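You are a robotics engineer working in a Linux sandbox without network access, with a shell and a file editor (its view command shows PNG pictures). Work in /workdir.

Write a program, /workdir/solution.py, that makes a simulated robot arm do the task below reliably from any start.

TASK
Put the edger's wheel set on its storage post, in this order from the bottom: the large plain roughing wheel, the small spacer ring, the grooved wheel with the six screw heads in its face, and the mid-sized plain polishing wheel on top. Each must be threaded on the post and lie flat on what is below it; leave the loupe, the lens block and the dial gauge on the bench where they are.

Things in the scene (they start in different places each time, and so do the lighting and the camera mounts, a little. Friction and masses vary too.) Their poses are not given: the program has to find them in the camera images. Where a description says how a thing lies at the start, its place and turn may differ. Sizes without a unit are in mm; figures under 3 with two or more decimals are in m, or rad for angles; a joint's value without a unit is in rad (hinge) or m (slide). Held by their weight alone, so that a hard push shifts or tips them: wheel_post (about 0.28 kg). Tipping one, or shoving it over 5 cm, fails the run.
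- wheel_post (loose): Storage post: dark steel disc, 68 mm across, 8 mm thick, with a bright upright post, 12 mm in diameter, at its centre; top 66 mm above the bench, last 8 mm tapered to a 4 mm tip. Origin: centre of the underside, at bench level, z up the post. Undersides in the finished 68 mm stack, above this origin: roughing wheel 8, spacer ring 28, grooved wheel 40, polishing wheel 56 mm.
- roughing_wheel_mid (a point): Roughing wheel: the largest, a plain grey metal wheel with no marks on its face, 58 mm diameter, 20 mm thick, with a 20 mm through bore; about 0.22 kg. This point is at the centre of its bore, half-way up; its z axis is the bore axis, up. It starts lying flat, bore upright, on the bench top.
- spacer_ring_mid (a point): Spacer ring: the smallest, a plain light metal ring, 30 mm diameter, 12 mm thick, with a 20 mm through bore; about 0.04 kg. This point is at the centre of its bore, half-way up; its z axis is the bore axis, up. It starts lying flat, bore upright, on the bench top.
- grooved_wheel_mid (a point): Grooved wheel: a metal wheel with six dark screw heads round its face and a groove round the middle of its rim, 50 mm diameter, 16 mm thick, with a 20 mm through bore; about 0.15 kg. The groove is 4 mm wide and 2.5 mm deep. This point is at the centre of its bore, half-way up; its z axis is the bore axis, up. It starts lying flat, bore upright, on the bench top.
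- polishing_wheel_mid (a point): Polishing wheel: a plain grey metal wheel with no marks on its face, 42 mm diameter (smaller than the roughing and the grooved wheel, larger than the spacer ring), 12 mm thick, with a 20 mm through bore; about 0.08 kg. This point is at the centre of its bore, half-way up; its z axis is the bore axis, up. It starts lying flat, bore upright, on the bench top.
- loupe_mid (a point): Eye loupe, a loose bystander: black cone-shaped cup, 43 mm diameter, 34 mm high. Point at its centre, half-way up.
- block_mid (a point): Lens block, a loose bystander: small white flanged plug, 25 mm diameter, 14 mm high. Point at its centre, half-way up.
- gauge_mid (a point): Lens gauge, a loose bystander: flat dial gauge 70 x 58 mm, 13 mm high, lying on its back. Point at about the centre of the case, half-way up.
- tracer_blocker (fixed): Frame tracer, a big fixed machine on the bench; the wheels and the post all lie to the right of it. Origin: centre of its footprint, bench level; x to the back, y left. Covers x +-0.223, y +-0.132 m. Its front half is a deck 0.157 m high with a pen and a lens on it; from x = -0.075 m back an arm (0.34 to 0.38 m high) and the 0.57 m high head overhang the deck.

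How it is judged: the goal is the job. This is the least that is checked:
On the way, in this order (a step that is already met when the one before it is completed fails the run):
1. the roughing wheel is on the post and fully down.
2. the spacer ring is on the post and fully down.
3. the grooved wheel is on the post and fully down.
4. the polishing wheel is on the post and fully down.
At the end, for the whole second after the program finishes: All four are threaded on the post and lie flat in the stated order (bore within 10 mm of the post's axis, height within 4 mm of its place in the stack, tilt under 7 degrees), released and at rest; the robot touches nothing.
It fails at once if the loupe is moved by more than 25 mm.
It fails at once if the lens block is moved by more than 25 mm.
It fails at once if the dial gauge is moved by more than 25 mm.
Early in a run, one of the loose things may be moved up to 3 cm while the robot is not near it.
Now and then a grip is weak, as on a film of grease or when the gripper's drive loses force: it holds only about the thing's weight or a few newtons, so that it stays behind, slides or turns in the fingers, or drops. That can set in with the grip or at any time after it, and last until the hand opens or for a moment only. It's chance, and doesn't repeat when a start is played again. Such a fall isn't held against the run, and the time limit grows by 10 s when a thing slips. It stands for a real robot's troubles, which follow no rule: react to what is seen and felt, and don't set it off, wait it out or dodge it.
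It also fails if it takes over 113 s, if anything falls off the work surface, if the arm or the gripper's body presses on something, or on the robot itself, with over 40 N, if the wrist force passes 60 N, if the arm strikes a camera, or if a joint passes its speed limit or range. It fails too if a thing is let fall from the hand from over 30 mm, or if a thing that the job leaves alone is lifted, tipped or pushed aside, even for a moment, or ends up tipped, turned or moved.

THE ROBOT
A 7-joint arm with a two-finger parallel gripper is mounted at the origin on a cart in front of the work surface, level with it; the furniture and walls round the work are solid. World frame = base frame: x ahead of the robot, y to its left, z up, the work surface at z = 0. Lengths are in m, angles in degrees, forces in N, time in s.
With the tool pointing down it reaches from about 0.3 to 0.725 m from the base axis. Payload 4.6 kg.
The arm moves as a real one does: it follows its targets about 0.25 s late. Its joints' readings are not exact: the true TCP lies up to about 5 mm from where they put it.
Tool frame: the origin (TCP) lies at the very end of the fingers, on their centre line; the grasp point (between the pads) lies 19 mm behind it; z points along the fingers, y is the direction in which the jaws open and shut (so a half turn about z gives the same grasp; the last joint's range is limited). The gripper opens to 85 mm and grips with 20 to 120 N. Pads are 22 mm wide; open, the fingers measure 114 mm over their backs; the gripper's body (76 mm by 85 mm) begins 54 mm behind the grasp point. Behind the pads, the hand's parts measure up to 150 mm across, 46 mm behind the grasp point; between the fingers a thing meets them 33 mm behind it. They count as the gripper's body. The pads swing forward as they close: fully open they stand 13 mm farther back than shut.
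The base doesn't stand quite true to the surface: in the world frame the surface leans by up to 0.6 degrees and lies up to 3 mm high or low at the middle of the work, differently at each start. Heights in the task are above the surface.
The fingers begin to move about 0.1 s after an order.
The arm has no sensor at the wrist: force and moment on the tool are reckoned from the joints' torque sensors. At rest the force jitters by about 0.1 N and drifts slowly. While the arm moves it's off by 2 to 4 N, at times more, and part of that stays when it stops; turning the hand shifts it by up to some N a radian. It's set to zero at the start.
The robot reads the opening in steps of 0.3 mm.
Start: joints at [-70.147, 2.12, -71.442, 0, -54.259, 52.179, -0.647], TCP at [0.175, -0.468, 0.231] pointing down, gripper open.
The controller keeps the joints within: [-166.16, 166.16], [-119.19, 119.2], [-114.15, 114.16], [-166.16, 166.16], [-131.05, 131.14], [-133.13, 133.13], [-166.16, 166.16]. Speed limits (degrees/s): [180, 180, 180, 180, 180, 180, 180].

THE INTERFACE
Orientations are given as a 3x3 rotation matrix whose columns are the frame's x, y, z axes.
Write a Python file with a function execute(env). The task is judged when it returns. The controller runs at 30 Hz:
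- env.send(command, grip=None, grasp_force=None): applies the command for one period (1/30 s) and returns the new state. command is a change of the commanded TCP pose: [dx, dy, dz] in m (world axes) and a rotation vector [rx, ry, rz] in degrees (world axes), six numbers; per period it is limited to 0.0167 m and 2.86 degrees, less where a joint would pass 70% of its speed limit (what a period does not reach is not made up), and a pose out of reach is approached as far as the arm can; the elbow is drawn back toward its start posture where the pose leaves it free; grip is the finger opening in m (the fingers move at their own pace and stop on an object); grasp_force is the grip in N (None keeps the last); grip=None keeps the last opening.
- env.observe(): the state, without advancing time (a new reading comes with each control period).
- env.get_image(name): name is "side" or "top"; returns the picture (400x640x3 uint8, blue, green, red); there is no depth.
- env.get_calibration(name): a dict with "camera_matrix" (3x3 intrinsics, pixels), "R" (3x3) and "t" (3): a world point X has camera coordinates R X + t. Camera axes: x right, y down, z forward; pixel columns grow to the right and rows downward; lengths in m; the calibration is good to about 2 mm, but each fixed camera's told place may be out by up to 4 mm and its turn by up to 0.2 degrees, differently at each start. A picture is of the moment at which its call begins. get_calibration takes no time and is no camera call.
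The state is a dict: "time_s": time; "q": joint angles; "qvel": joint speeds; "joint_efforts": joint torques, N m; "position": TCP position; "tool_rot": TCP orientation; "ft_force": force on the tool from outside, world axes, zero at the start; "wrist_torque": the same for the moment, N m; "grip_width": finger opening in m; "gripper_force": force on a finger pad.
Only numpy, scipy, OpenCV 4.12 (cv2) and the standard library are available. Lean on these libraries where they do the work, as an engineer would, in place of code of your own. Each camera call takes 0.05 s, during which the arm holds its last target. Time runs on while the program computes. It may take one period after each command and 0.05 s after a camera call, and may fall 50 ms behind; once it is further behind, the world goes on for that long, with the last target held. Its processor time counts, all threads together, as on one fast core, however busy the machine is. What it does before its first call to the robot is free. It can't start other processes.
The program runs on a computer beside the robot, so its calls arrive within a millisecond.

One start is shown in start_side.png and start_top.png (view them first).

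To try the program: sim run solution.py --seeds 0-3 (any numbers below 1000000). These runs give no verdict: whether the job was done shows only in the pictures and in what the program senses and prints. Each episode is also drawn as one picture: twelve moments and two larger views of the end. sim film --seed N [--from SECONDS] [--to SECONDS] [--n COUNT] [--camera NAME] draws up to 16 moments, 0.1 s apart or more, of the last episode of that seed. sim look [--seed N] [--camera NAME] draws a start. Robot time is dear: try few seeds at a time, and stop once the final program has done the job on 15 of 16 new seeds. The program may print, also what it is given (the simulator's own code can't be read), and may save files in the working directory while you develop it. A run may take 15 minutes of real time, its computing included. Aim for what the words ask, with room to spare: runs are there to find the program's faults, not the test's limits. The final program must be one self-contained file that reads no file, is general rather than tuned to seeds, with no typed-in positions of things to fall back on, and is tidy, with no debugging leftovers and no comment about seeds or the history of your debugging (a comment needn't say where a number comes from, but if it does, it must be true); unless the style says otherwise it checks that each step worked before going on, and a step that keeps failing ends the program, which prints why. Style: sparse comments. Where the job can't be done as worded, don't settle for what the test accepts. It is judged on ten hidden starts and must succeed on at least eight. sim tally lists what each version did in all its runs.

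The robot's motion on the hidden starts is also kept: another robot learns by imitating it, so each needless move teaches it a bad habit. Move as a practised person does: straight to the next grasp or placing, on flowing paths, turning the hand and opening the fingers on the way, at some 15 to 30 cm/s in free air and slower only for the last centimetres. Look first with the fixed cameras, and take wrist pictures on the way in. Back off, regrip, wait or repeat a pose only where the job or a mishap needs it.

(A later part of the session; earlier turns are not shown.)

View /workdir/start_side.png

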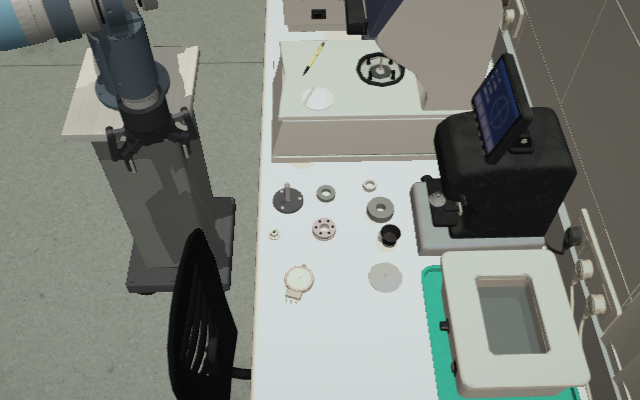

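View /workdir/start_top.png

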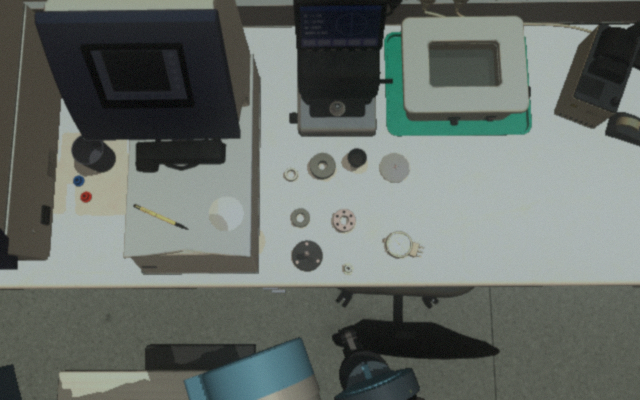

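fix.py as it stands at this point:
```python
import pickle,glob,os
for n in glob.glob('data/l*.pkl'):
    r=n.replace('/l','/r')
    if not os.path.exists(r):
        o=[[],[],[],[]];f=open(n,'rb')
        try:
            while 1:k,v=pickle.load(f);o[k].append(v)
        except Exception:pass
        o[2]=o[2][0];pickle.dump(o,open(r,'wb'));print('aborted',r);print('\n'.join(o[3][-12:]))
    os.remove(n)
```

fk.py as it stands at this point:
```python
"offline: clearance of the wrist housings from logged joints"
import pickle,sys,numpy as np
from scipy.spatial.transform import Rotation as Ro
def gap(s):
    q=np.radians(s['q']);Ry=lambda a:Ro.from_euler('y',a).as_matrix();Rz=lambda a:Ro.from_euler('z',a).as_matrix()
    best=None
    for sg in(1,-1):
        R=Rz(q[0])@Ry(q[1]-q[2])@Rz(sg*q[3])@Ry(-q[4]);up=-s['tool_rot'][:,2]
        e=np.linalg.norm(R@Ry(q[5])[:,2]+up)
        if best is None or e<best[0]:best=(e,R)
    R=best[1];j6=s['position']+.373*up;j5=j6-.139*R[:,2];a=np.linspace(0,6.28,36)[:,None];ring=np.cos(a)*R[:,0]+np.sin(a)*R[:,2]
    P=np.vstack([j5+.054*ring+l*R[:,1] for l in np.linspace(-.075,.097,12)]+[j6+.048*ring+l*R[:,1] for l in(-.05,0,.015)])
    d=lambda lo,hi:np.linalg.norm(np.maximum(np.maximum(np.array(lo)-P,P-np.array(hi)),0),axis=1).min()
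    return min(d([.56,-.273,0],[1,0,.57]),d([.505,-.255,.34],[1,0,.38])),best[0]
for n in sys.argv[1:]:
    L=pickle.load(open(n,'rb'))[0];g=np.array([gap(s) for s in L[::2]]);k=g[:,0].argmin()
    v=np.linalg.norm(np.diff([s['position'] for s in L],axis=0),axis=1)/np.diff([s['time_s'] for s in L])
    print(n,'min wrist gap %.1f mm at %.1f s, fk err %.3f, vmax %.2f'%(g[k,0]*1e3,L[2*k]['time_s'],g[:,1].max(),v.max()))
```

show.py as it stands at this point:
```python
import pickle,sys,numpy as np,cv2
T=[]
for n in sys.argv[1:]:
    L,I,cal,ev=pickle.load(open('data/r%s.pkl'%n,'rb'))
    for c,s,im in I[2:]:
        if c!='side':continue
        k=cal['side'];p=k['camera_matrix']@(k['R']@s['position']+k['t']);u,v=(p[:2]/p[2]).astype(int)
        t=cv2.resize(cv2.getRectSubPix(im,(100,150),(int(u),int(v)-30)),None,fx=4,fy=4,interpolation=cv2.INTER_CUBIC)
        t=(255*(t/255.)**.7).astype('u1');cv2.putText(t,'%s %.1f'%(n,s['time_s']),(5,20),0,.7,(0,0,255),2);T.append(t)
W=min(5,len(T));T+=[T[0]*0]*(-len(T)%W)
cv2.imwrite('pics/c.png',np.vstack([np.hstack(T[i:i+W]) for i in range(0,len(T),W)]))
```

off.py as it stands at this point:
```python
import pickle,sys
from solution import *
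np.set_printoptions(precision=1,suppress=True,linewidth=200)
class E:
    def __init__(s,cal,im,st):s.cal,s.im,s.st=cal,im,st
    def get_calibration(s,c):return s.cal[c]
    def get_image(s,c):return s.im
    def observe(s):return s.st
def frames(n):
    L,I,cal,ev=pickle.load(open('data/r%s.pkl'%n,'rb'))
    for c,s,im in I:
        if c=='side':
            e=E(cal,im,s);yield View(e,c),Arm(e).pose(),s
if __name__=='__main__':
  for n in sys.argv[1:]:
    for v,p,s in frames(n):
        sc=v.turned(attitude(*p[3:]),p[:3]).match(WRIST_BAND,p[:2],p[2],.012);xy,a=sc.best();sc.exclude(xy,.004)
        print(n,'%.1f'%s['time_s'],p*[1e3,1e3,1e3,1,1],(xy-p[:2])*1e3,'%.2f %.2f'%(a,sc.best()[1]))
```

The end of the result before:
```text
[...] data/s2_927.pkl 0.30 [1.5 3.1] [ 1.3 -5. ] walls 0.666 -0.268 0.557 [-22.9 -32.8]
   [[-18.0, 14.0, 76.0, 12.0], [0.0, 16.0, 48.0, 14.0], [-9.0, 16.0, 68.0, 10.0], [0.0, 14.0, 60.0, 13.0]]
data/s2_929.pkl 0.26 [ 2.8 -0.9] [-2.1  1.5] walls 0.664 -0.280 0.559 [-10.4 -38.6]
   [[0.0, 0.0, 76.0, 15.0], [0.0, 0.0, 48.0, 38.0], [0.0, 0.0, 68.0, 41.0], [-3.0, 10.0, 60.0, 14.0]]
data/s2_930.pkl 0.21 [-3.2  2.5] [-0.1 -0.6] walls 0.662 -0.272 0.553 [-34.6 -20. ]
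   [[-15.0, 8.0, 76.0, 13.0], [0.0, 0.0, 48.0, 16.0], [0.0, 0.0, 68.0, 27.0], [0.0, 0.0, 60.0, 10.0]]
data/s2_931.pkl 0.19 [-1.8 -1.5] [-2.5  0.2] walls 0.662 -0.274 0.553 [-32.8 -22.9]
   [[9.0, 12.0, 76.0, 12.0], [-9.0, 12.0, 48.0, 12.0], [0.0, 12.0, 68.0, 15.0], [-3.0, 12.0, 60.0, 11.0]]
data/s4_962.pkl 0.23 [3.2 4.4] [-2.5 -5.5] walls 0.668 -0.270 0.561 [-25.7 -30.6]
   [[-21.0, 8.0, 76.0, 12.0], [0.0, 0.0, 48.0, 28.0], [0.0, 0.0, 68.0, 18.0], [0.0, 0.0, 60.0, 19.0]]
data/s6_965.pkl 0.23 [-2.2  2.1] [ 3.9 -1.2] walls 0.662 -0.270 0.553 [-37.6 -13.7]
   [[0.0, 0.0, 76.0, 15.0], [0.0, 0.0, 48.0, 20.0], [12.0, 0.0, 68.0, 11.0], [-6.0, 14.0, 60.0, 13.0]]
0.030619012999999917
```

```bash
cd /workdir; cat > go.sh <<'E'
python3 mkdev.py $2; sim run dev.py --seeds $1 > out.txt; if [ -z "$Q" ]; then cat out.txt; else grep -vE '^    [0-9]+\.[0-9]+ ' out.txt; fi; python3 fix.py; python3 fk.py $(grep -o '/workdir/data/r.*pkl' out.txt)
E
bash go.sh 0,2
```

```text
seed 0: ran (25.6 s, 0.12 s of it while the program computed)
  peaks (forces smoothed over 0.04 s; joint_speed as a share of its limit): {'wrist_N': 24.58, 'joint_speed': 0.39}
  printed:
    All four wheels are on the post.
    /workdir/data/r1659.pkl
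    0.00 sight_hand True [-0.7, 2.4]
    1.88 sight_hand True [-2.0, 1.6]
    1.88 track True roughing wheel[0.0, 0.0]
    1.88 track True post[0.0, 0.0]
    1.88 track True grooved wheel[0.0, 0.0]
    1.88 track True polishing wheel[0.0, 0.0]
    3.67 lower -0.0103 floor -0.0196
    4.27 grasp True roughing wheel w 56.0 yaw 20 tilt 0
    5.43 sight_hand True [-2.0, 1.7]
    5.43 track True post[9.7, 14.1]
    5.43 inspect_load ([-0.4, 0.8] 0.0000) exp [-0.1, 0.2] post [9.7, 14.1]
    5.98 sight_hand True [-1.8, 1.7]
    5.98 track True post[9.7, 14.1]
    5.98 inspect_load ([-0.3, 0.4] 0.0000) exp [-0.1, 0.2] post [9.4, 14.2]
    5.98 carry over 
    7.87 lower 0.0037 floor 0.0014
    8.07 thread seated [-0.7, -2.4]
    9.20 sight_hand True [-1.7, 0.5]
    9.20 track True spacer ring[0.0, 0.0]
    9.20 track True post[9.4, 14.2]
    9.20 track True lens block[0.0, 0.0]
    10.02 lower None floor 0.0018
    10.35 grasp True spacer ring w 28.2 yaw 20 tilt -0
    11.52 sight_hand True [-1.9, 0.4]
    11.52 track True post[9.4, 14.2]
    11.52 inspect_load ([-0.1, 1.0] 0.0000) exp [-0.1, 0.4] post [9.7, 13.9]
    11.52 carry over 
    13.10 lower 0.0296 floor 0.0258
    13.30 thread seated [-0.7, -2.4]
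    15.23 sight_hand True [-1.7, 1.7]
    15.23 track True grooved wheel[0.0, 0.0]
    15.23 track True post[9.7, 13.9]
    15.23 track True polishing wheel[0.0, 0.0]
    16.05 lower None floor 0.0019
    16.38 grasp True grooved wheel w 48.0 yaw -45 tilt 12
    17.58 sight_hand True [-1.6, 1.4]
    17.58 track True post[9.7, 13.9]
    17.58 inspect_load ([-0.7, -0.2] 0.0000) exp [-0.7, -1.3] post [9.5, 14.2]
    17.58 carry over 
    18.97 lower 0.0426 floor 0.0378
    19.17 thread seated [-0.7, -2.4]
    20.10 sight_hand True [-1.5, 0.8]
    20.10 track True polishing wheel[0.0, 0.0]
    20.10 track True post[9.5, 14.2]
    20.10 track True loupe[0.0, 0.0]
    20.92 lower None floor 0.0000
    21.25 grasp True polishing wheel w 40.1 yaw -21 tilt 0
    22.22 sight_hand True [-2.1, 0.5]
    22.22 track True post[9.5, 14.2]
    22.22 inspect_load ([-1.4, 0.3] 0.0000) exp [0.1, 0.3] post [9.5, 14.2]
    22.22 carry over 
    23.30 lower 0.0571 floor 0.0527
    23.50 thread seated [-0.7, -2.4]
seed 2: ran (25.97 s, 0.17 s of it while the program computed)
  peaks (forces smoothed over 0.04 s; joint_speed as a share of its limit): {'wrist_N': 23.9, 'joint_speed': 0.31}
  printed:
    grooved wheel: unsure
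    All four wheels are on the post.
    /workdir/data/r1661.pkl
    0.00 sight_hand True [1.5, 3.1]
    1.73 sight_hand True [1.3, 6.1]
    1.73 track True roughing wheel[0.0, 0.0]
    1.73 track True post[0.0, 0.0]
    1.73 track True grooved wheel[0.0, 0.0]
    1.73 track True polishing wheel[0.0, 0.0]
    1.73 track True dial gauge[0.0, 0.0]
    1.73 track True lens block[0.0, 0.0]
    3.92 lower -0.0126 floor -0.0170
    4.52 grasp True roughing wheel w 56.3 yaw -18 tilt 14
    5.82 sight_hand True [0.7, 0.8]
    5.82 track True post[0.0, 0.0]
    5.82 inspect_load ([-0.7, 0.2] 0.0000) exp [-0.7, -1.3] post [0.2, 0.2]
    5.82 carry over 
    7.50 lower 0.0040 floor -0.0007
    7.70 thread seated [-5.7, -4.9]
    8.63 sight_hand True [1.8, 2.0]
    8.63 track True spacer ring[9.2, 27.4]
    8.63 track True post[0.2, 0.2]
    8.63 track True grooved wheel[0.0, 0.0]
    9.18 sight_hand True [1.0, 1.1]
    9.18 track True spacer ring[9.2, 27.4]
    9.18 track True post[0.2, 0.2]
    9.18 track True grooved wheel[0.0, 0.0]
    10.00 lower None floor 0.0005
    10.33 grasp True spacer ring w 27.5 yaw -21 tilt 14
    11.30 sight_hand True [0.1, 2.0]
    11.30 track True post[0.2, 0.2]
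    11.30 inspect_load ([-0.5, -0.8] 0.0000) exp [-0.3, -0.8] post [0.1, 0.6]
    11.30 carry over 
    12.92 lower 0.0293 floor 0.0257
    13.12 thread seated [-5.7, -4.9]
    14.05 sight_hand True [1.9, 2.7]
    14.05 track True grooved wheel[0.0, 0.0]
    14.05 track True loupe[0.0, 0.0]
    14.87 lower None floor -0.0022
    15.20 grasp True grooved wheel w 48.0 yaw -21 tilt 14
    16.23 sight_hand True [0.6, 1.4]
    16.23 track True post[0.1, 0.6]
    16.23 inspect_load ([-0.5, -0.7] 0.0000) exp [-0.6, -1.3] post [0.1, 0.6]
    16.23 carry over 
    17.92 lower None floor 0.0354
    18.12 thread unsure [-5.7, -4.9]
    18.85 sight_hand True [0.8, 2.3]
    18.85 recover None [609.4, -321.4]0.0400
    19.97 sight_hand True [2.5, 0.8]
    19.97 track True polishing wheel[0.0, 0.0]
    19.97 track True post[0.1, 0.6]
    19.97 track True lens block[0.0, 0.0]
    20.78 lower None floor -0.0013
    21.12 grasp True polishing wheel w 40.1 yaw -21 tilt 14
    22.58 sight_hand True [0.5, 1.7]
    22.58 track True post[0.1, 0.6]
    22.58 inspect_load ([-0.6, -0.1] 0.0000) exp [-0.5, -1.0] post [0.2, 0.6]
    22.58 carry over 
    23.73 lower 0.0561 floor 0.0525
    23.93 thread seated [-5.7, -4.9]
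seed 0 drawn, picture: /workdir/pics/film_17_0.png
seed 2 drawn, picture: /workdir/pics/film_17_2.png
2 run
/workdir/data/r1659.pkl min wrist gap 13.1 mm at 21.6 s, fk err 0.000, vmax 0.33
/workdir/data/r1661.pkl min wrist gap 11.2 mm at 13.5 s, fk err 0.000, vmax 0.35
```

```bash
cd /workdir; python3 show.py 1661; python3 off.py 1661; cat > tr.py <<'E'
import pickle,sys,numpy as np
np.set_printoptions(precision=1,suppress=True,linewidth=200)
L=pickle.load(open('/workdir/data/r%s.pkl'%sys.argv[1],'rb'))[0]
for s in L[::int(sys.argv[4]) if len(sys.argv)>4 else 1]:
    if float(sys.argv[2])<s['time_s']<float(sys.argv[3]):print('%.2f'%s['time_s'],s['position']*1e3,'w %.1f f %.1f'%(s['grip_width']*1e3,s['gripper_force']),s['ft_force'],s['cmd'][:3]*1e3)
E
python3 tr.py 1661 14.8 18.3 2
```

View /workdir/pics/c.png

View /workdir/pics/film_17_2.png

```text
1661 0.0 [ 175.1 -468.2  231.1   20.5    0. ] [2.5 2.3] 0.77 0.33
1661 1.7 [ 442.6 -447.1  105.6  -14.5   13.9] [0.  5.3] 0.55 0.26
1661 5.8 [ 584.1 -343.8   77.5  -30.3   14. ] [-1.3  5. ] 0.58 0.26
1661 8.6 [ 552.7 -339.1   75.8  -25.9   13.9] [-0.4  6. ] 0.58 0.27
1661 9.2 [ 517.6 -333.8   75.1  -21.1   13.9] [-0.6  5.1] 0.57 0.28
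1661 11.3 [ 578.1 -324.    82.8  -23.    13.9] [-1.6  5.5] 0.55 0.25
1661 14.1 [ 572.3 -390.6   75.5  -22.    14. ] [-0.1  6.5] 0.56 0.22
1661 16.2 [ 591.  -356.2   81.   -25.1   13.9] [-1.1  5.1] 0.58 0.24
1661 18.9 [ 609.7 -323.4   82.7  -27.    14. ] [-1.3  5.8] 0.54 0.24
1661 20.0 [ 435.7 -380.9   75.9  -22.1   14. ] [0.5 5.2] 0.56 0.29
1661 22.6 [ 577.9 -332.9   82.1  -23.5   14. ] [-1.2  5.3] 0.58 0.24
14.87 [ 552.9 -422.     2.2] w 67.9 f 0.0 [-0.8 -1.4  0.5] [ 0.  0. -0.]
14.93 [ 552.9 -422.1    0.6] w 67.9 f 0.0 [-0.7 -1.2  0.2] [ 0.  0. -0.]
15.00 [ 552.9 -422.2   -0.4] w 64.6 f 0.0 [-0.8 -0.8  0.3] [ 0.  0. -0.]
15.07 [ 552.9 -422.3   -1. ] w 55.1 f 0.0 [-1.  -0.5  0.6] [ 0.  0. -0.]
15.13 [ 552.9 -422.4   -1. ] w 48.0 f 27.8 [-4.8  2.2 20.1] [ 0.  0. -0.]
15.20 [ 552.9 -422.5   -1. ] w 48.0 f 28.1 [-4.8  2.4 20.2] [ 0.  0. -0.]
15.27 [ 552.9 -422.4   -1. ] w 48.0 f 28.1 [-4.8  2.3 20.4] [0.  0.  2.3]
15.33 [ 553.  -422.5   -1.2] w 47.7 f 34.9 [-2.  -0.1  2.9] [0.  0.  4.6]
15.40 [ 553.  -422.5   -1. ] w 47.7 f 34.5 [-1.1 -0.8 -1.8] [0.  0.  6.2]
15.47 [ 552.5 -422.1    1.9] w 47.7 f 34.5 [-1.4 -0.8 -2.7] [0.  0.  7.1]
15.53 [ 552.3 -421.9    8.9] w 47.7 f 34.5 [-2.  -0.4 -3.6] [0.  0.  7.1]
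15.60 [ 552.5 -422.2   18.9] w 47.7 f 34.5 [-1.6 -0.3 -3.4] [0.2 0.4 6.4]
15.67 [ 552.7 -422.6   30.7] w 47.7 f 34.5 [-0.9 -0.9 -3.6] [1.7 2.9 4.9]
15.73 [ 552.9 -422.7   43. ] w 47.7 f 34.5 [-1.4 -2.7 -3.4] [2.8 4.9 2.6]
15.80 [ 553.9 -421.3   54.6] w 47.7 f 30.6 [-2.2 -1.8 -3.5] [3.5 6.3 0.1]
15.87 [ 556.6 -416.8   64.2] w 47.7 f 30.4 [-2.3 -1.4 -2.6] [4.  7.1 0. ]
15.93 [ 561.  -409.2   71.4] w 47.7 f 30.4 [-2.6 -2.2 -1.5] [4.1 7.3 0. ]
16.00 [ 566.7 -399.2   75.8] w 47.7 f 30.4 [-2.2 -3.4 -0.1] [3.9 6.9 0. ]
16.07 [ 573.3 -387.5   78.3] w 47.7 f 30.4 [-2.5 -2.8 -1.3] [3.4 6.  0. ]
16.13 [ 580.5 -374.9   79.8] w 47.7 f 30.4 [-2.  -2.8 -2.2] [2.5 4.5 0. ]
16.20 [ 587.6 -362.2   80.7] w 47.7 f 30.4 [-0.2 -2.7 -1.7] [1.4 2.4 0. ]
16.32 [ 598.1 -343.1   81.4] w 47.7 f 30.4 [-0.6 -2.  -2.4] [ 0.1  0.1 -1. ]
16.38 [ 602.2 -335.8   81.5] w 47.7 f 30.4 [-1.4 -2.3 -2.5] [ 0.3  0.2 -3. ]
16.45 [ 604.8 -331.2   80.8] w 47.7 f 30.4 [-0.7 -1.6 -2.1] [ 0.2  0.1 -2.2]
16.52 [ 606.3 -328.4   78.5] w 47.7 f 30.4 [-0.4 -2.5 -1.5] [ 0.   0.  -1.4]
16.58 [ 607.  -326.4   75.3] w 47.7 f 30.4 [-1.1 -1.5 -0.9] [ 0.   0.  -1.3]
16.65 [ 607.7 -325.3   72.3] w 47.7 f 30.4 [-1.  -1.8 -0.9] [ 0.   0.  -1.3]
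16.72 [ 608.3 -324.8   69.1] w 47.7 f 30.4 [-0.7 -2.  -1.1] [ 0.   0.  -1.3]
16.78 [ 608.6 -324.4   66.1] w 47.7 f 30.4 [-1.2 -2.5 -1.1] [ 0.   0.  -1.9]
16.85 [ 608.8 -324.2   63. ] w 47.7 f 30.4 [-1.2 -2.3 -1. ] [ 0.   0.  -2.1]
16.92 [ 609.  -324.    59.9] w 47.7 f 30.4 [-1.3 -2.7 -0.3] [ 0.   0.  -1.5]
16.98 [ 609.1 -323.9   56.4] w 47.7 f 30.4 [-0.8 -2.4 -1.2] [ 0.  0. -1.]
17.05 [ 609.1 -323.8   52.9] w 47.7 f 30.4 [-1.1 -2.3 -1.6] [ 0.   0.  -0.7]
17.12 [ 609.1 -323.7   49.9] w 47.7 f 30.4 [-0.9 -1.7 -1.4] [ 0.   0.  -0.5]
17.18 [ 609.2 -323.6   47.5] w 47.7 f 30.4 [-1.5 -2.  -1.7] [ 0.   0.  -0.4]
17.25 [ 609.2 -323.6   45.6] w 47.7 f 30.4 [-1.3 -2.1 -1.7] [ 0.   0.  -0.4]
17.32 [ 609.2 -323.7   44.1] w 47.7 f 30.4 [-1.3 -1.7 -1.6] [ 0.   0.  -0.4]
17.38 [ 609.3 -323.7   42.9] w 47.7 f 30.4 [-1.5 -1.7 -1.4] [ 0.   0.  -0.4]
17.45 [ 609.3 -323.7   41.9] w 47.7 f 30.4 [-1.3 -1.6 -1.9] [ 0.   0.  -0.4]
17.52 [ 609.3 -323.7   40.9] w 47.7 f 30.4 [-1.  -1.9 -2. ] [ 0.   0.  -0.4]
17.58 [ 609.3 -323.7   40. ] w 47.7 f 30.4 [-1.2 -2.  -1.9] [ 0.   0.  -0.4]
17.65 [ 609.4 -323.7   39.4] w 47.7 f 30.4 [-1.7 -1.6  2.9] [ 0.   0.  -0.4]
17.72 [ 609.5 -323.7   38.7] w 47.7 f 30.4 [-1.9 -1.6  3. ] [ 0.   0.  -0.3]
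17.78 [ 609.5 -323.7   37.9] w 47.7 f 30.4 [-2.1 -1.6  3.2] [ 0.  0. -0.]
17.85 [ 609.4 -323.8   37.1] w 48.0 f 30.4 [-1.7 -2.   3.2] [ 0.  0. -0.]
17.92 [ 609.5 -323.8   36.5] w 48.0 f 30.4 [-1.5 -2.   3. ] [ 0.  0. -0.]
17.98 [ 609.4 -323.7   36.2] w 48.0 f 30.4 [-1.6 -1.8  3.1] [ 0.  0. -0.]
18.05 [ 609.4 -323.7   35.9] w 51.4 f 0.0 [-1.1 -1.8  0.3] [ 0.  0. -0.]
18.12 [ 609.4 -323.7   35.6] w 61.2 f 0.0 [-1.2 -1.7  0.3] [ 0.  0. -0.]
18.18 [ 609.4 -323.7   35.5] w 64.0 f 0.0 [-1.1 -1.7  0.4] [0.  0.  2.2]
18.25 [ 609.4 -323.7   35.5] w 64.0 f 0.0 [-1.1 -1.6  0.5] [0.  0.  4.3]
```

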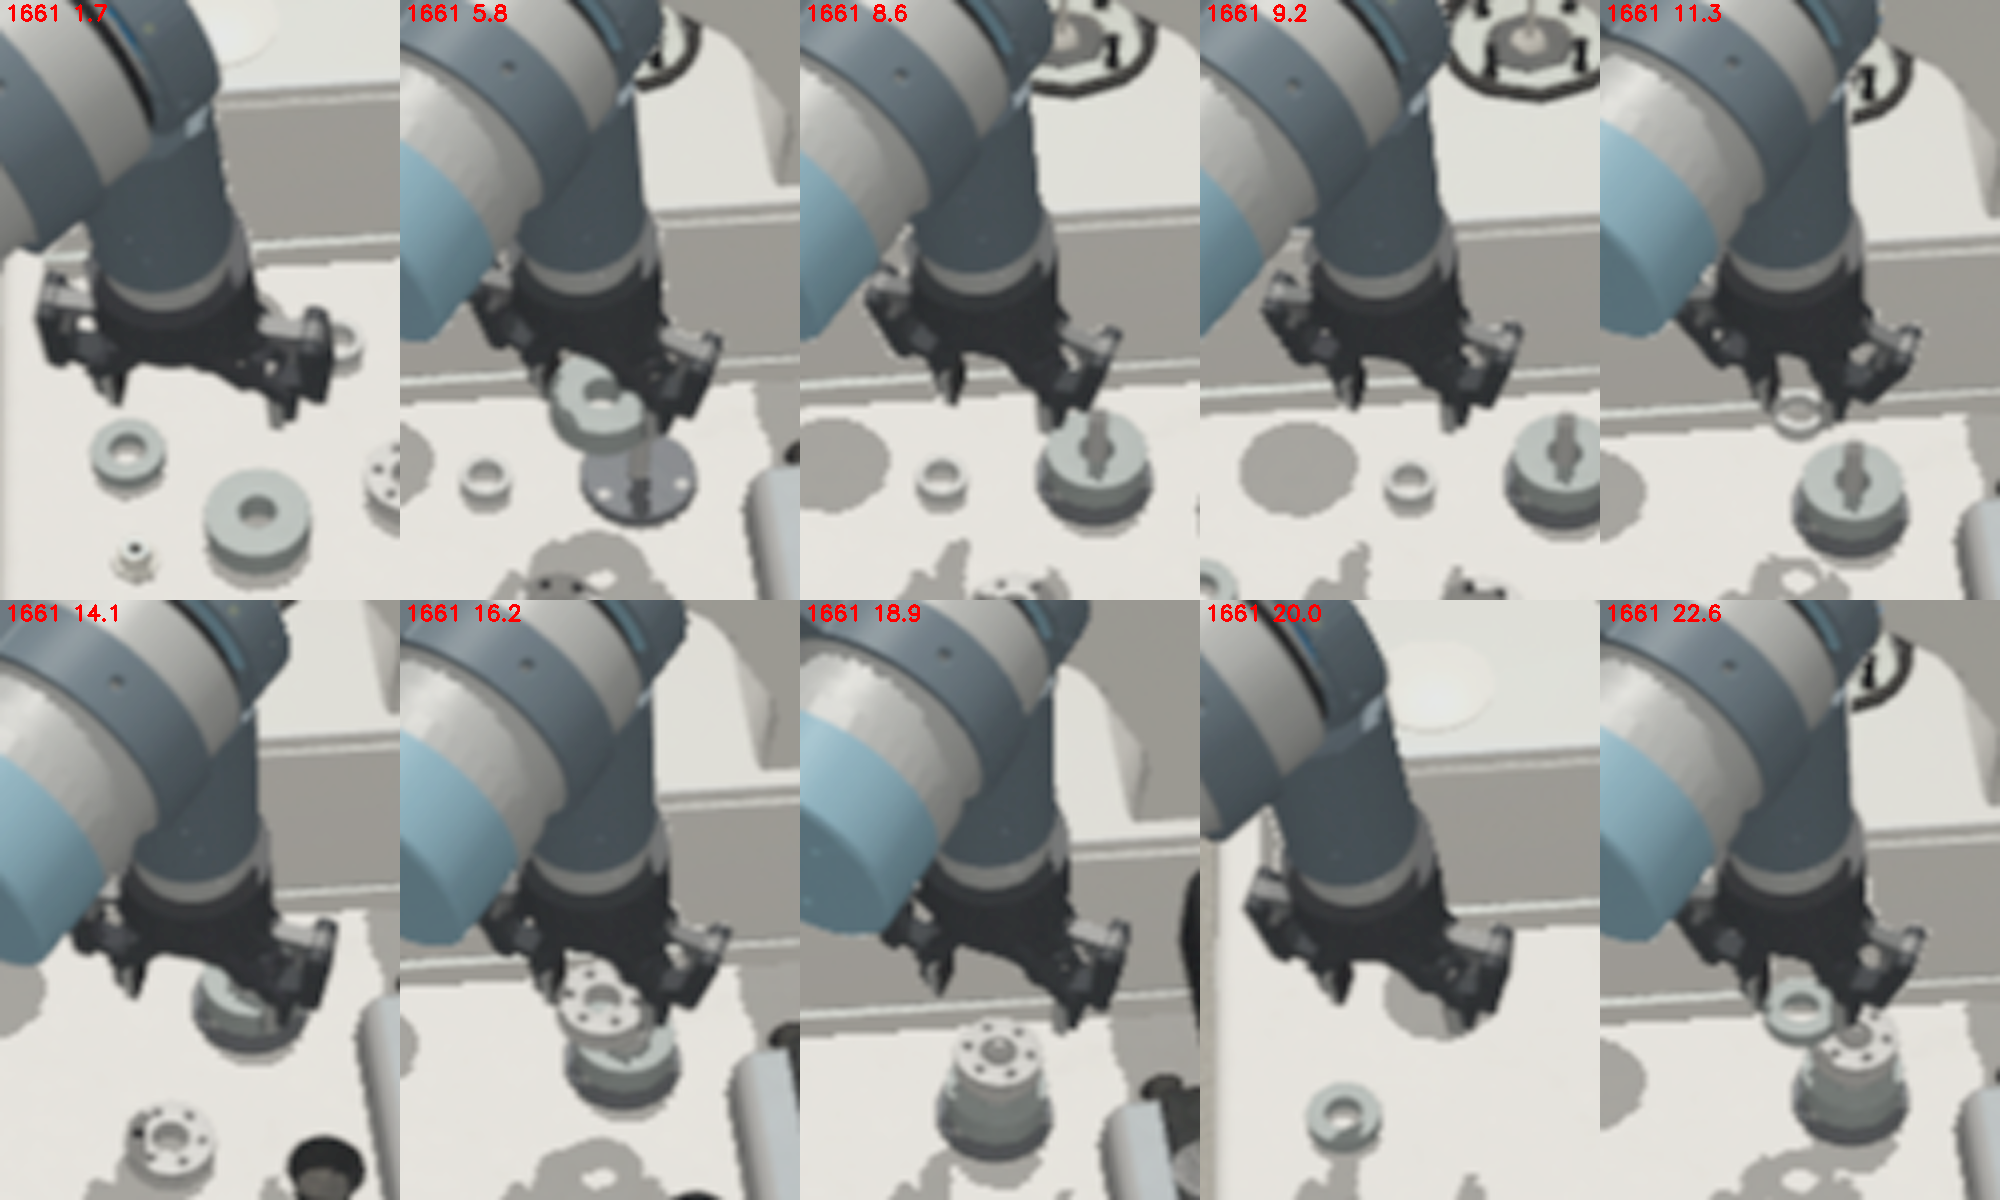

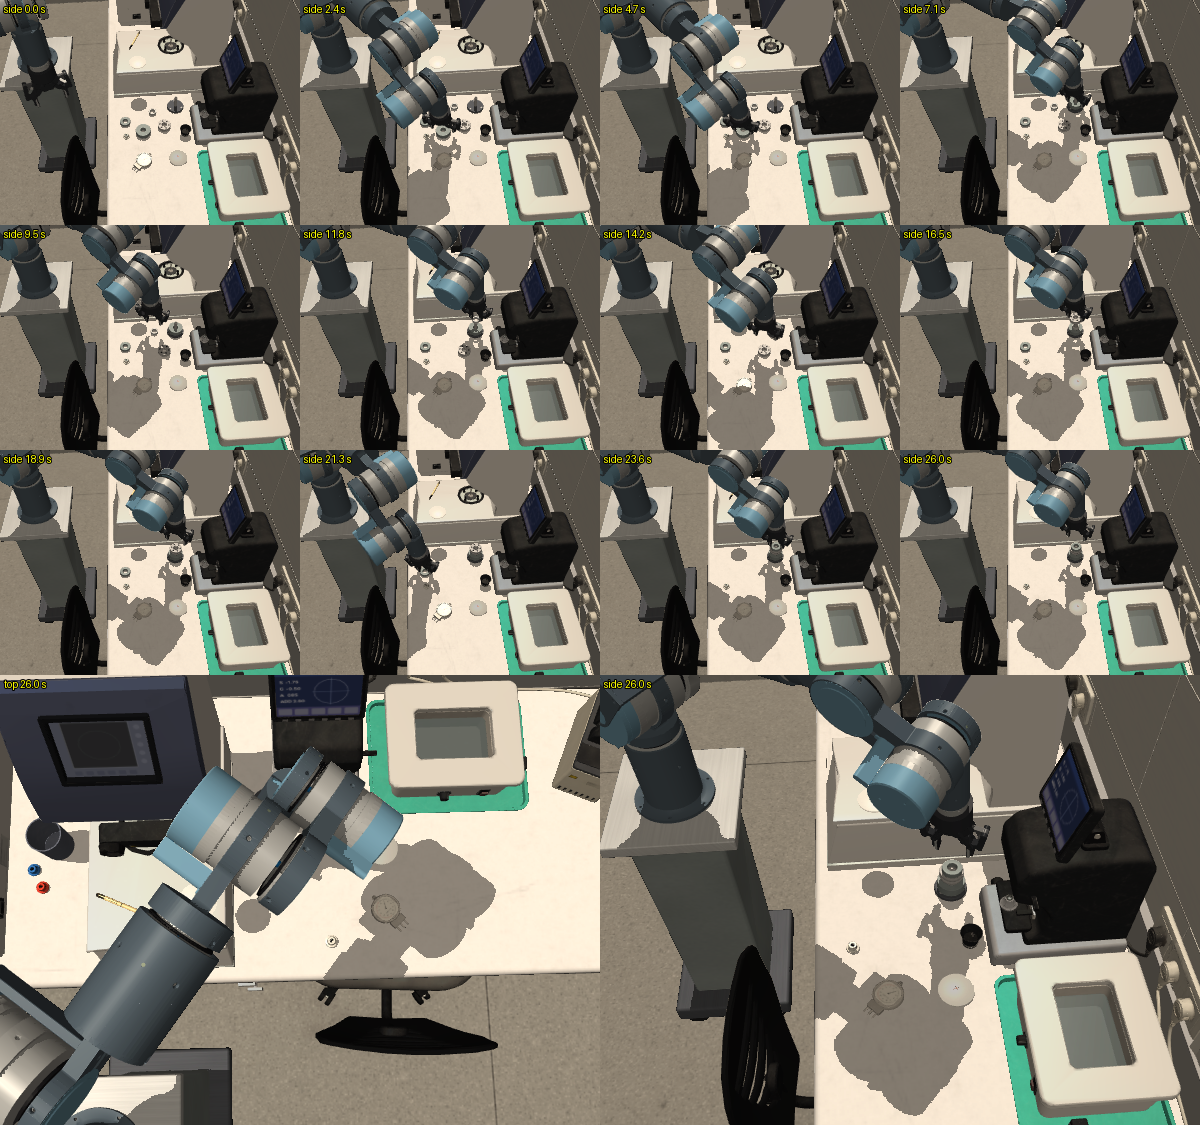

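```bash
cd /workdir; Q=1 bash go.sh 3-8; grep -E "seed|inspect|thread|grasp|recover|False|track.*\[[^0]|track.*\[0\.[^0]" out.txt | grep -v "post\[" | cut -c1-120
```

```text
seed 3: ran (27.96 s, 0.21 s of it while the program computed)
  peaks (forces smoothed over 0.04 s; joint_speed as a share of its limit): {'wrist_N': 26.97, 'joint_speed': 0.33}
  printed:
    spacer ring: unsure
    grooved wheel: not where it was
    All four wheels are on the post.
    /workdir/data/r1765.pkl
seed 4: ran (29.53 s, 0.1 s of it while the program computed)
  peaks (forces smoothed over 0.04 s; joint_speed as a share of its limit): {'wrist_N': 27.81, 'joint_speed': 0.37}
  printed:
    grooved wheel: lost
    grooved wheel: lost
    All four wheels are on the post.
    /workdir/data/r1766.pkl
seed 5: ran (25.9 s, 0.17 s of it while the program computed)
  peaks (forces smoothed over 0.04 s; joint_speed as a share of its limit): {'wrist_N': 23.95, 'joint_speed': 0.38}
  printed:
    spacer ring: unsure
    All four wheels are on the post.
    /workdir/data/r1768.pkl
seed 6: ran (24.81 s, 0.11 s of it while the program computed)
  peaks (forces smoothed over 0.04 s; joint_speed as a share of its limit): {'wrist_N': 30.52, 'joint_speed': 0.33}
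  printed:
    All four wheels are on the post.
    /workdir/data/r1771.pkl
seed 7: ran (49.98 s, 0.2 s of it while the program computed)
  peaks (forces smoothed over 0.04 s; joint_speed as a share of its limit): {'wrist_N': 25.94, 'joint_speed': 0.38}
  printed:
    spacer ring: lost
    polishing wheel: askew
    polishing wheel: askew
    polishing wheel: lost
    All four wheels are on the post.
    /workdir/data/r1821.pkl
seed 8: ran (24.2 s, 0.08 s of it while the program computed)
  peaks (forces smoothed over 0.04 s; joint_speed as a share of its limit): {'wrist_N': 27.08, 'joint_speed': 0.39}
  printed:
    All four wheels are on the post.
    /workdir/data/r1832.pkl
seed 3 drawn, picture: /workdir/pics/film_23_3.png
seed 4 drawn, picture: /workdir/pics/film_23_4.png
seed 5 drawn, picture: /workdir/pics/film_23_5.png
seed 6 drawn, picture: /workdir/pics/film_23_6.png
seed 7 drawn, picture: /workdir/pics/film_23_7.png
seed 8 drawn, picture: /workdir/pics/film_23_8.png
6 run
/workdir/data/r1765.pkl min wrist gap 15.1 mm at 23.5 s, fk err 0.000, vmax 0.37
/workdir/data/r1766.pkl min wrist gap 13.8 mm at 12.2 s, fk err 0.000, vmax 0.36
/workdir/data/r1768.pkl min wrist gap 15.4 mm at 5.3 s, fk err 0.000, vmax 0.32
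/workdir/data/r1771.pkl min wrist gap 14.6 mm at 5.1 s, fk err 0.000, vmax 0.32
/workdir/data/r1821.pkl min wrist gap 15.5 mm at 21.9 s, fk err 0.000, vmax 0.34
/workdir/data/r1832.pkl min wrist gap 15.0 mm at 20.4 s, fk err 0.000, vmax 0.37
seed 3: ran (27.96 s, 0.21 s of it while the program computed)
    4.35 grasp True roughing wheel w 57.5 yaw 15 tilt 0
    5.42 inspect_load ([-0.4, 0.9] 0.0000) exp [-0.2, 0.7] post [0.1, 0.7]
    7.40 thread seated [-5.8, -6.2]
    9.55 grasp True spacer ring w 27.5 yaw 15 tilt -0
    10.58 inspect_load ([-0.7, 0.7] 0.0000) exp [-0.1, 0.3] post [-0.0, 0.7]
    12.60 thread unsure [-5.8, -6.2]
    13.40 recover None [507.3, -420.2]0.0280
    14.15 track False grooved wheel[0.0, 0.0]
    16.42 recover None [393.0, -466.4]0.0000
    18.82 grasp True grooved wheel w 48.0 yaw 20 tilt -0
    19.89 inspect_load ([0.0, 0.3] 0.0000) exp [-0.1, 0.4] post [0.0, 0.7]
    21.44 thread seated [-5.8, -6.2]
    23.52 grasp True polishing wheel w 40.4 yaw -3 tilt 10
    24.49 inspect_load ([-0.9, -0.6] 0.0000) exp [-0.0, -0.7] post [-0.1, 0.7]
    25.84 thread seated [-5.8, -6.2]
seed 4: ran (29.53 s, 0.1 s of it while the program computed)
    3.88 grasp True roughing wheel w 56.0 yaw 21 tilt 12
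    5.28 sight_hand False [-1.9, -1.5]
    5.28 inspect_load ([-0.2, 0.5] 0.0000) exp [-0.2, -1.4] post [0.3, 0.6]
    7.37 thread seated [-1.3, -3.0]
    9.52 grasp True spacer ring w 28.5 yaw -15 tilt 12
    10.55 inspect_load ([-0.5, -0.5] 0.0000) exp [-0.2, -0.6] post [0.4, 0.6]
    12.33 thread seated [-1.3, -3.0]
    14.75 grasp True grooved wheel w 49.0 yaw -15 tilt 12
    15.75 recover None [384.9, -343.9]0.0000
    17.45 grasp True grooved wheel w 48.0 yaw -15 tilt 12
    18.45 recover None [383.6, -343.6]0.0000
    20.15 grasp True grooved wheel w 48.0 yaw -15 tilt 12
    21.55 inspect_load ([-0.6, -0.4] 0.0000) exp [-0.3, -1.1] post [0.2, 0.6]
    23.27 thread seated [-1.3, -3.0]
    24.10 sight_hand False [-2.2, -2.5]
    25.25 grasp True polishing wheel w 40.1 yaw -3 tilt 12
    26.22 sight_hand False [-2.2, -2.5]
    26.22 inspect_load ([0.4, -1.1] 0.0000) exp [-0.2, -0.9] post [0.3, 0.6]
    27.50 thread seated [-1.3, -3.0]
seed 5: ran (25.9 s, 0.17 s of it while the program computed)
    4.94 grasp True roughing wheel w 56.0 yaw -15 tilt 8
    5.91 inspect_load ([0.1, -0.4] 0.0000) exp [-0.2, -0.6] post [0.1, 0.3]
    7.96 thread seated [-5.0, -6.5]
    9.16 track True spacer ring[18.5, -14.0]
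    9.74 track True spacer ring[18.5, -14.0]
    10.89 grasp True spacer ring w 27.5 yaw 9 tilt 0
    12.03 inspect_load ([0.5, 0.5] 0.0000) exp [-0.1, 0.4] post [0.1, 0.3]
    14.04 thread unsure [-5.0, -6.5]
    14.84 recover None [553.7, -437.0]0.0280
    16.68 grasp True grooved wheel w 48.7 yaw 9 tilt -0
    17.71 inspect_load ([0.4, 0.6] 0.0000) exp [-0.1, 0.5] post [0.1, 0.3]
    19.39 thread seated [-5.0, -6.5]
    21.41 grasp True polishing wheel w 41.0 yaw 9 tilt -0
    22.41 inspect_load ([0.4, 0.3] 0.0000) exp [-0.1, 0.4] post [0.1, 0.3]
    23.76 thread seated [-5.0, -6.5]
seed 6: ran (24.81 s, 0.11 s of it while the program computed)
    4.76 grasp True roughing wheel w 56.3 yaw -21 tilt 8
    5.86 inspect_load ([0.0, -0.3] 0.0000) exp [-0.3, -0.9] post [0.2, 0.6]
    7.84 thread seated [-2.3, -3.0]
    9.93 grasp True spacer ring w 28.5 yaw -21 tilt 0
    10.86 inspect_load ([0.3, 0.2] 0.0000) exp [0.1, 0.2] post [0.2, 0.5]
    12.68 thread seated [-2.3, -3.0]
    14.93 grasp True grooved wheel w 49.3 yaw -21 tilt -0
    16.12 inspect_load ([0.1, 0.3] 0.0000) exp [0.1, 0.2] post [0.2, 0.5]
    17.84 thread seated [-2.3, -3.0]
    20.09 grasp True polishing wheel w 41.0 yaw -21 tilt -0
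    21.29 inspect_load ([0.2, 0.3] 0.0000) exp [0.1, 0.2] post [0.3, 0.5]
    22.74 thread seated [-2.3, -3.0]
seed 7: ran (49.98 s, 0.2 s of it while the program computed)
    4.32 grasp True roughing wheel w 56.0 yaw 9 tilt 0
    5.32 inspect_load ([-0.5, 0.7] 0.0000) exp [-0.1, 0.3] post [0.0, 0.2]
    7.37 thread seated [-1.7, -2.8]
    9.55 grasp True spacer ring w 27.5 yaw 9 tilt 0
    10.55 recover None [471.1, -465.8]0.0000
    12.25 grasp True spacer ring w 27.5 yaw 9 tilt 0
    13.32 inspect_load ([-0.4, 0.9] 0.0000) exp [-0.0, 0.3] post [0.0, 0.3]
    15.00 thread seated [-1.7, -2.8]
    17.28 grasp True grooved wheel w 48.7 yaw 12 tilt -0
    18.52 inspect_load ([-0.4, -0.2] 0.0000) exp [-0.1, 0.4] post [0.0, 0.3]
    20.03 thread seated [-1.7, -2.8]
    21.67 sight_hand False [-2.6, -0.3]
    21.67 track True polishing wheel[22.8, 8.1]
    22.68 track True polishing wheel[22.8, 8.1]
    23.80 grasp True polishing wheel w 39.8 yaw -42 tilt 16
    25.43 inspect_load None exp [-0.6, -1.3] post [-0.0, 0.3]
    29.72 recover None [617.3, -324.5]0.0000
    31.38 grasp True polishing wheel w 39.5 yaw -39 tilt 16
    33.02 inspect_load None exp [-0.6, -1.4] post [-0.0, 0.3]
    37.30 recover None [616.0, -323.2]0.0000
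    39.00 grasp True polishing wheel w 39.8 yaw -39 tilt 16
    42.72 recover None [497.4, -371.8]0.0000
    45.63 grasp True polishing wheel w 40.1 yaw 20 tilt 0
    46.70 inspect_load ([-0.6, 0.5] 0.0000) exp [-0.1, 0.4] post [0.0, 0.3]
    47.95 thread seated [-1.7, -2.8]
seed 8: ran (24.2 s, 0.08 s of it while the program computed)
    1.35 track True roughing wheel[16.4, 4.2]
    1.90 track True roughing wheel[16.4, 4.2]
    4.48 grasp True roughing wheel w 57.2 yaw 20 tilt 0
    5.72 inspect_load ([-0.5, 1.4] 0.0000) exp [-0.1, 0.3] post [0.0, 0.4]
    7.80 thread seated [-3.1, -4.9]
    9.95 grasp True spacer ring w 28.5 yaw 20 tilt -0
    10.98 inspect_load ([-0.1, 0.2] 0.0000) exp [-0.1, 0.4] post [0.0, 0.4]
    12.77 thread seated [-3.1, -4.9]
    14.88 grasp True grooved wheel w 48.7 yaw 20 tilt -0
    15.95 inspect_load ([-0.1, 0.1] 0.0000) exp [-0.2, 0.5] post [0.0, 0.4]
    17.53 thread seated [-3.1, -4.9]
    19.88 grasp True polishing wheel w 40.1 yaw -21 tilt 4
    20.88 inspect_load ([0.7, 0.1] 0.0000) exp [-0.1, -0.1] post [-0.0, 0.5]
    22.17 thread seated [-3.1, -4.9]
seed 3 drawn, picture: /workdir/pics/film_23_3.png
seed 4 drawn, picture: /workdir/pics/film_23_4.png
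seed 5 drawn, picture: /workdir/pics/film_23_5.png
seed 6 drawn, picture: /workdir/pics/film_23_6.png
seed 7 drawn, picture: /workdir/pics/film_23_7.png
seed 8 drawn, picture: /workdir/pics/film_23_8.png
```

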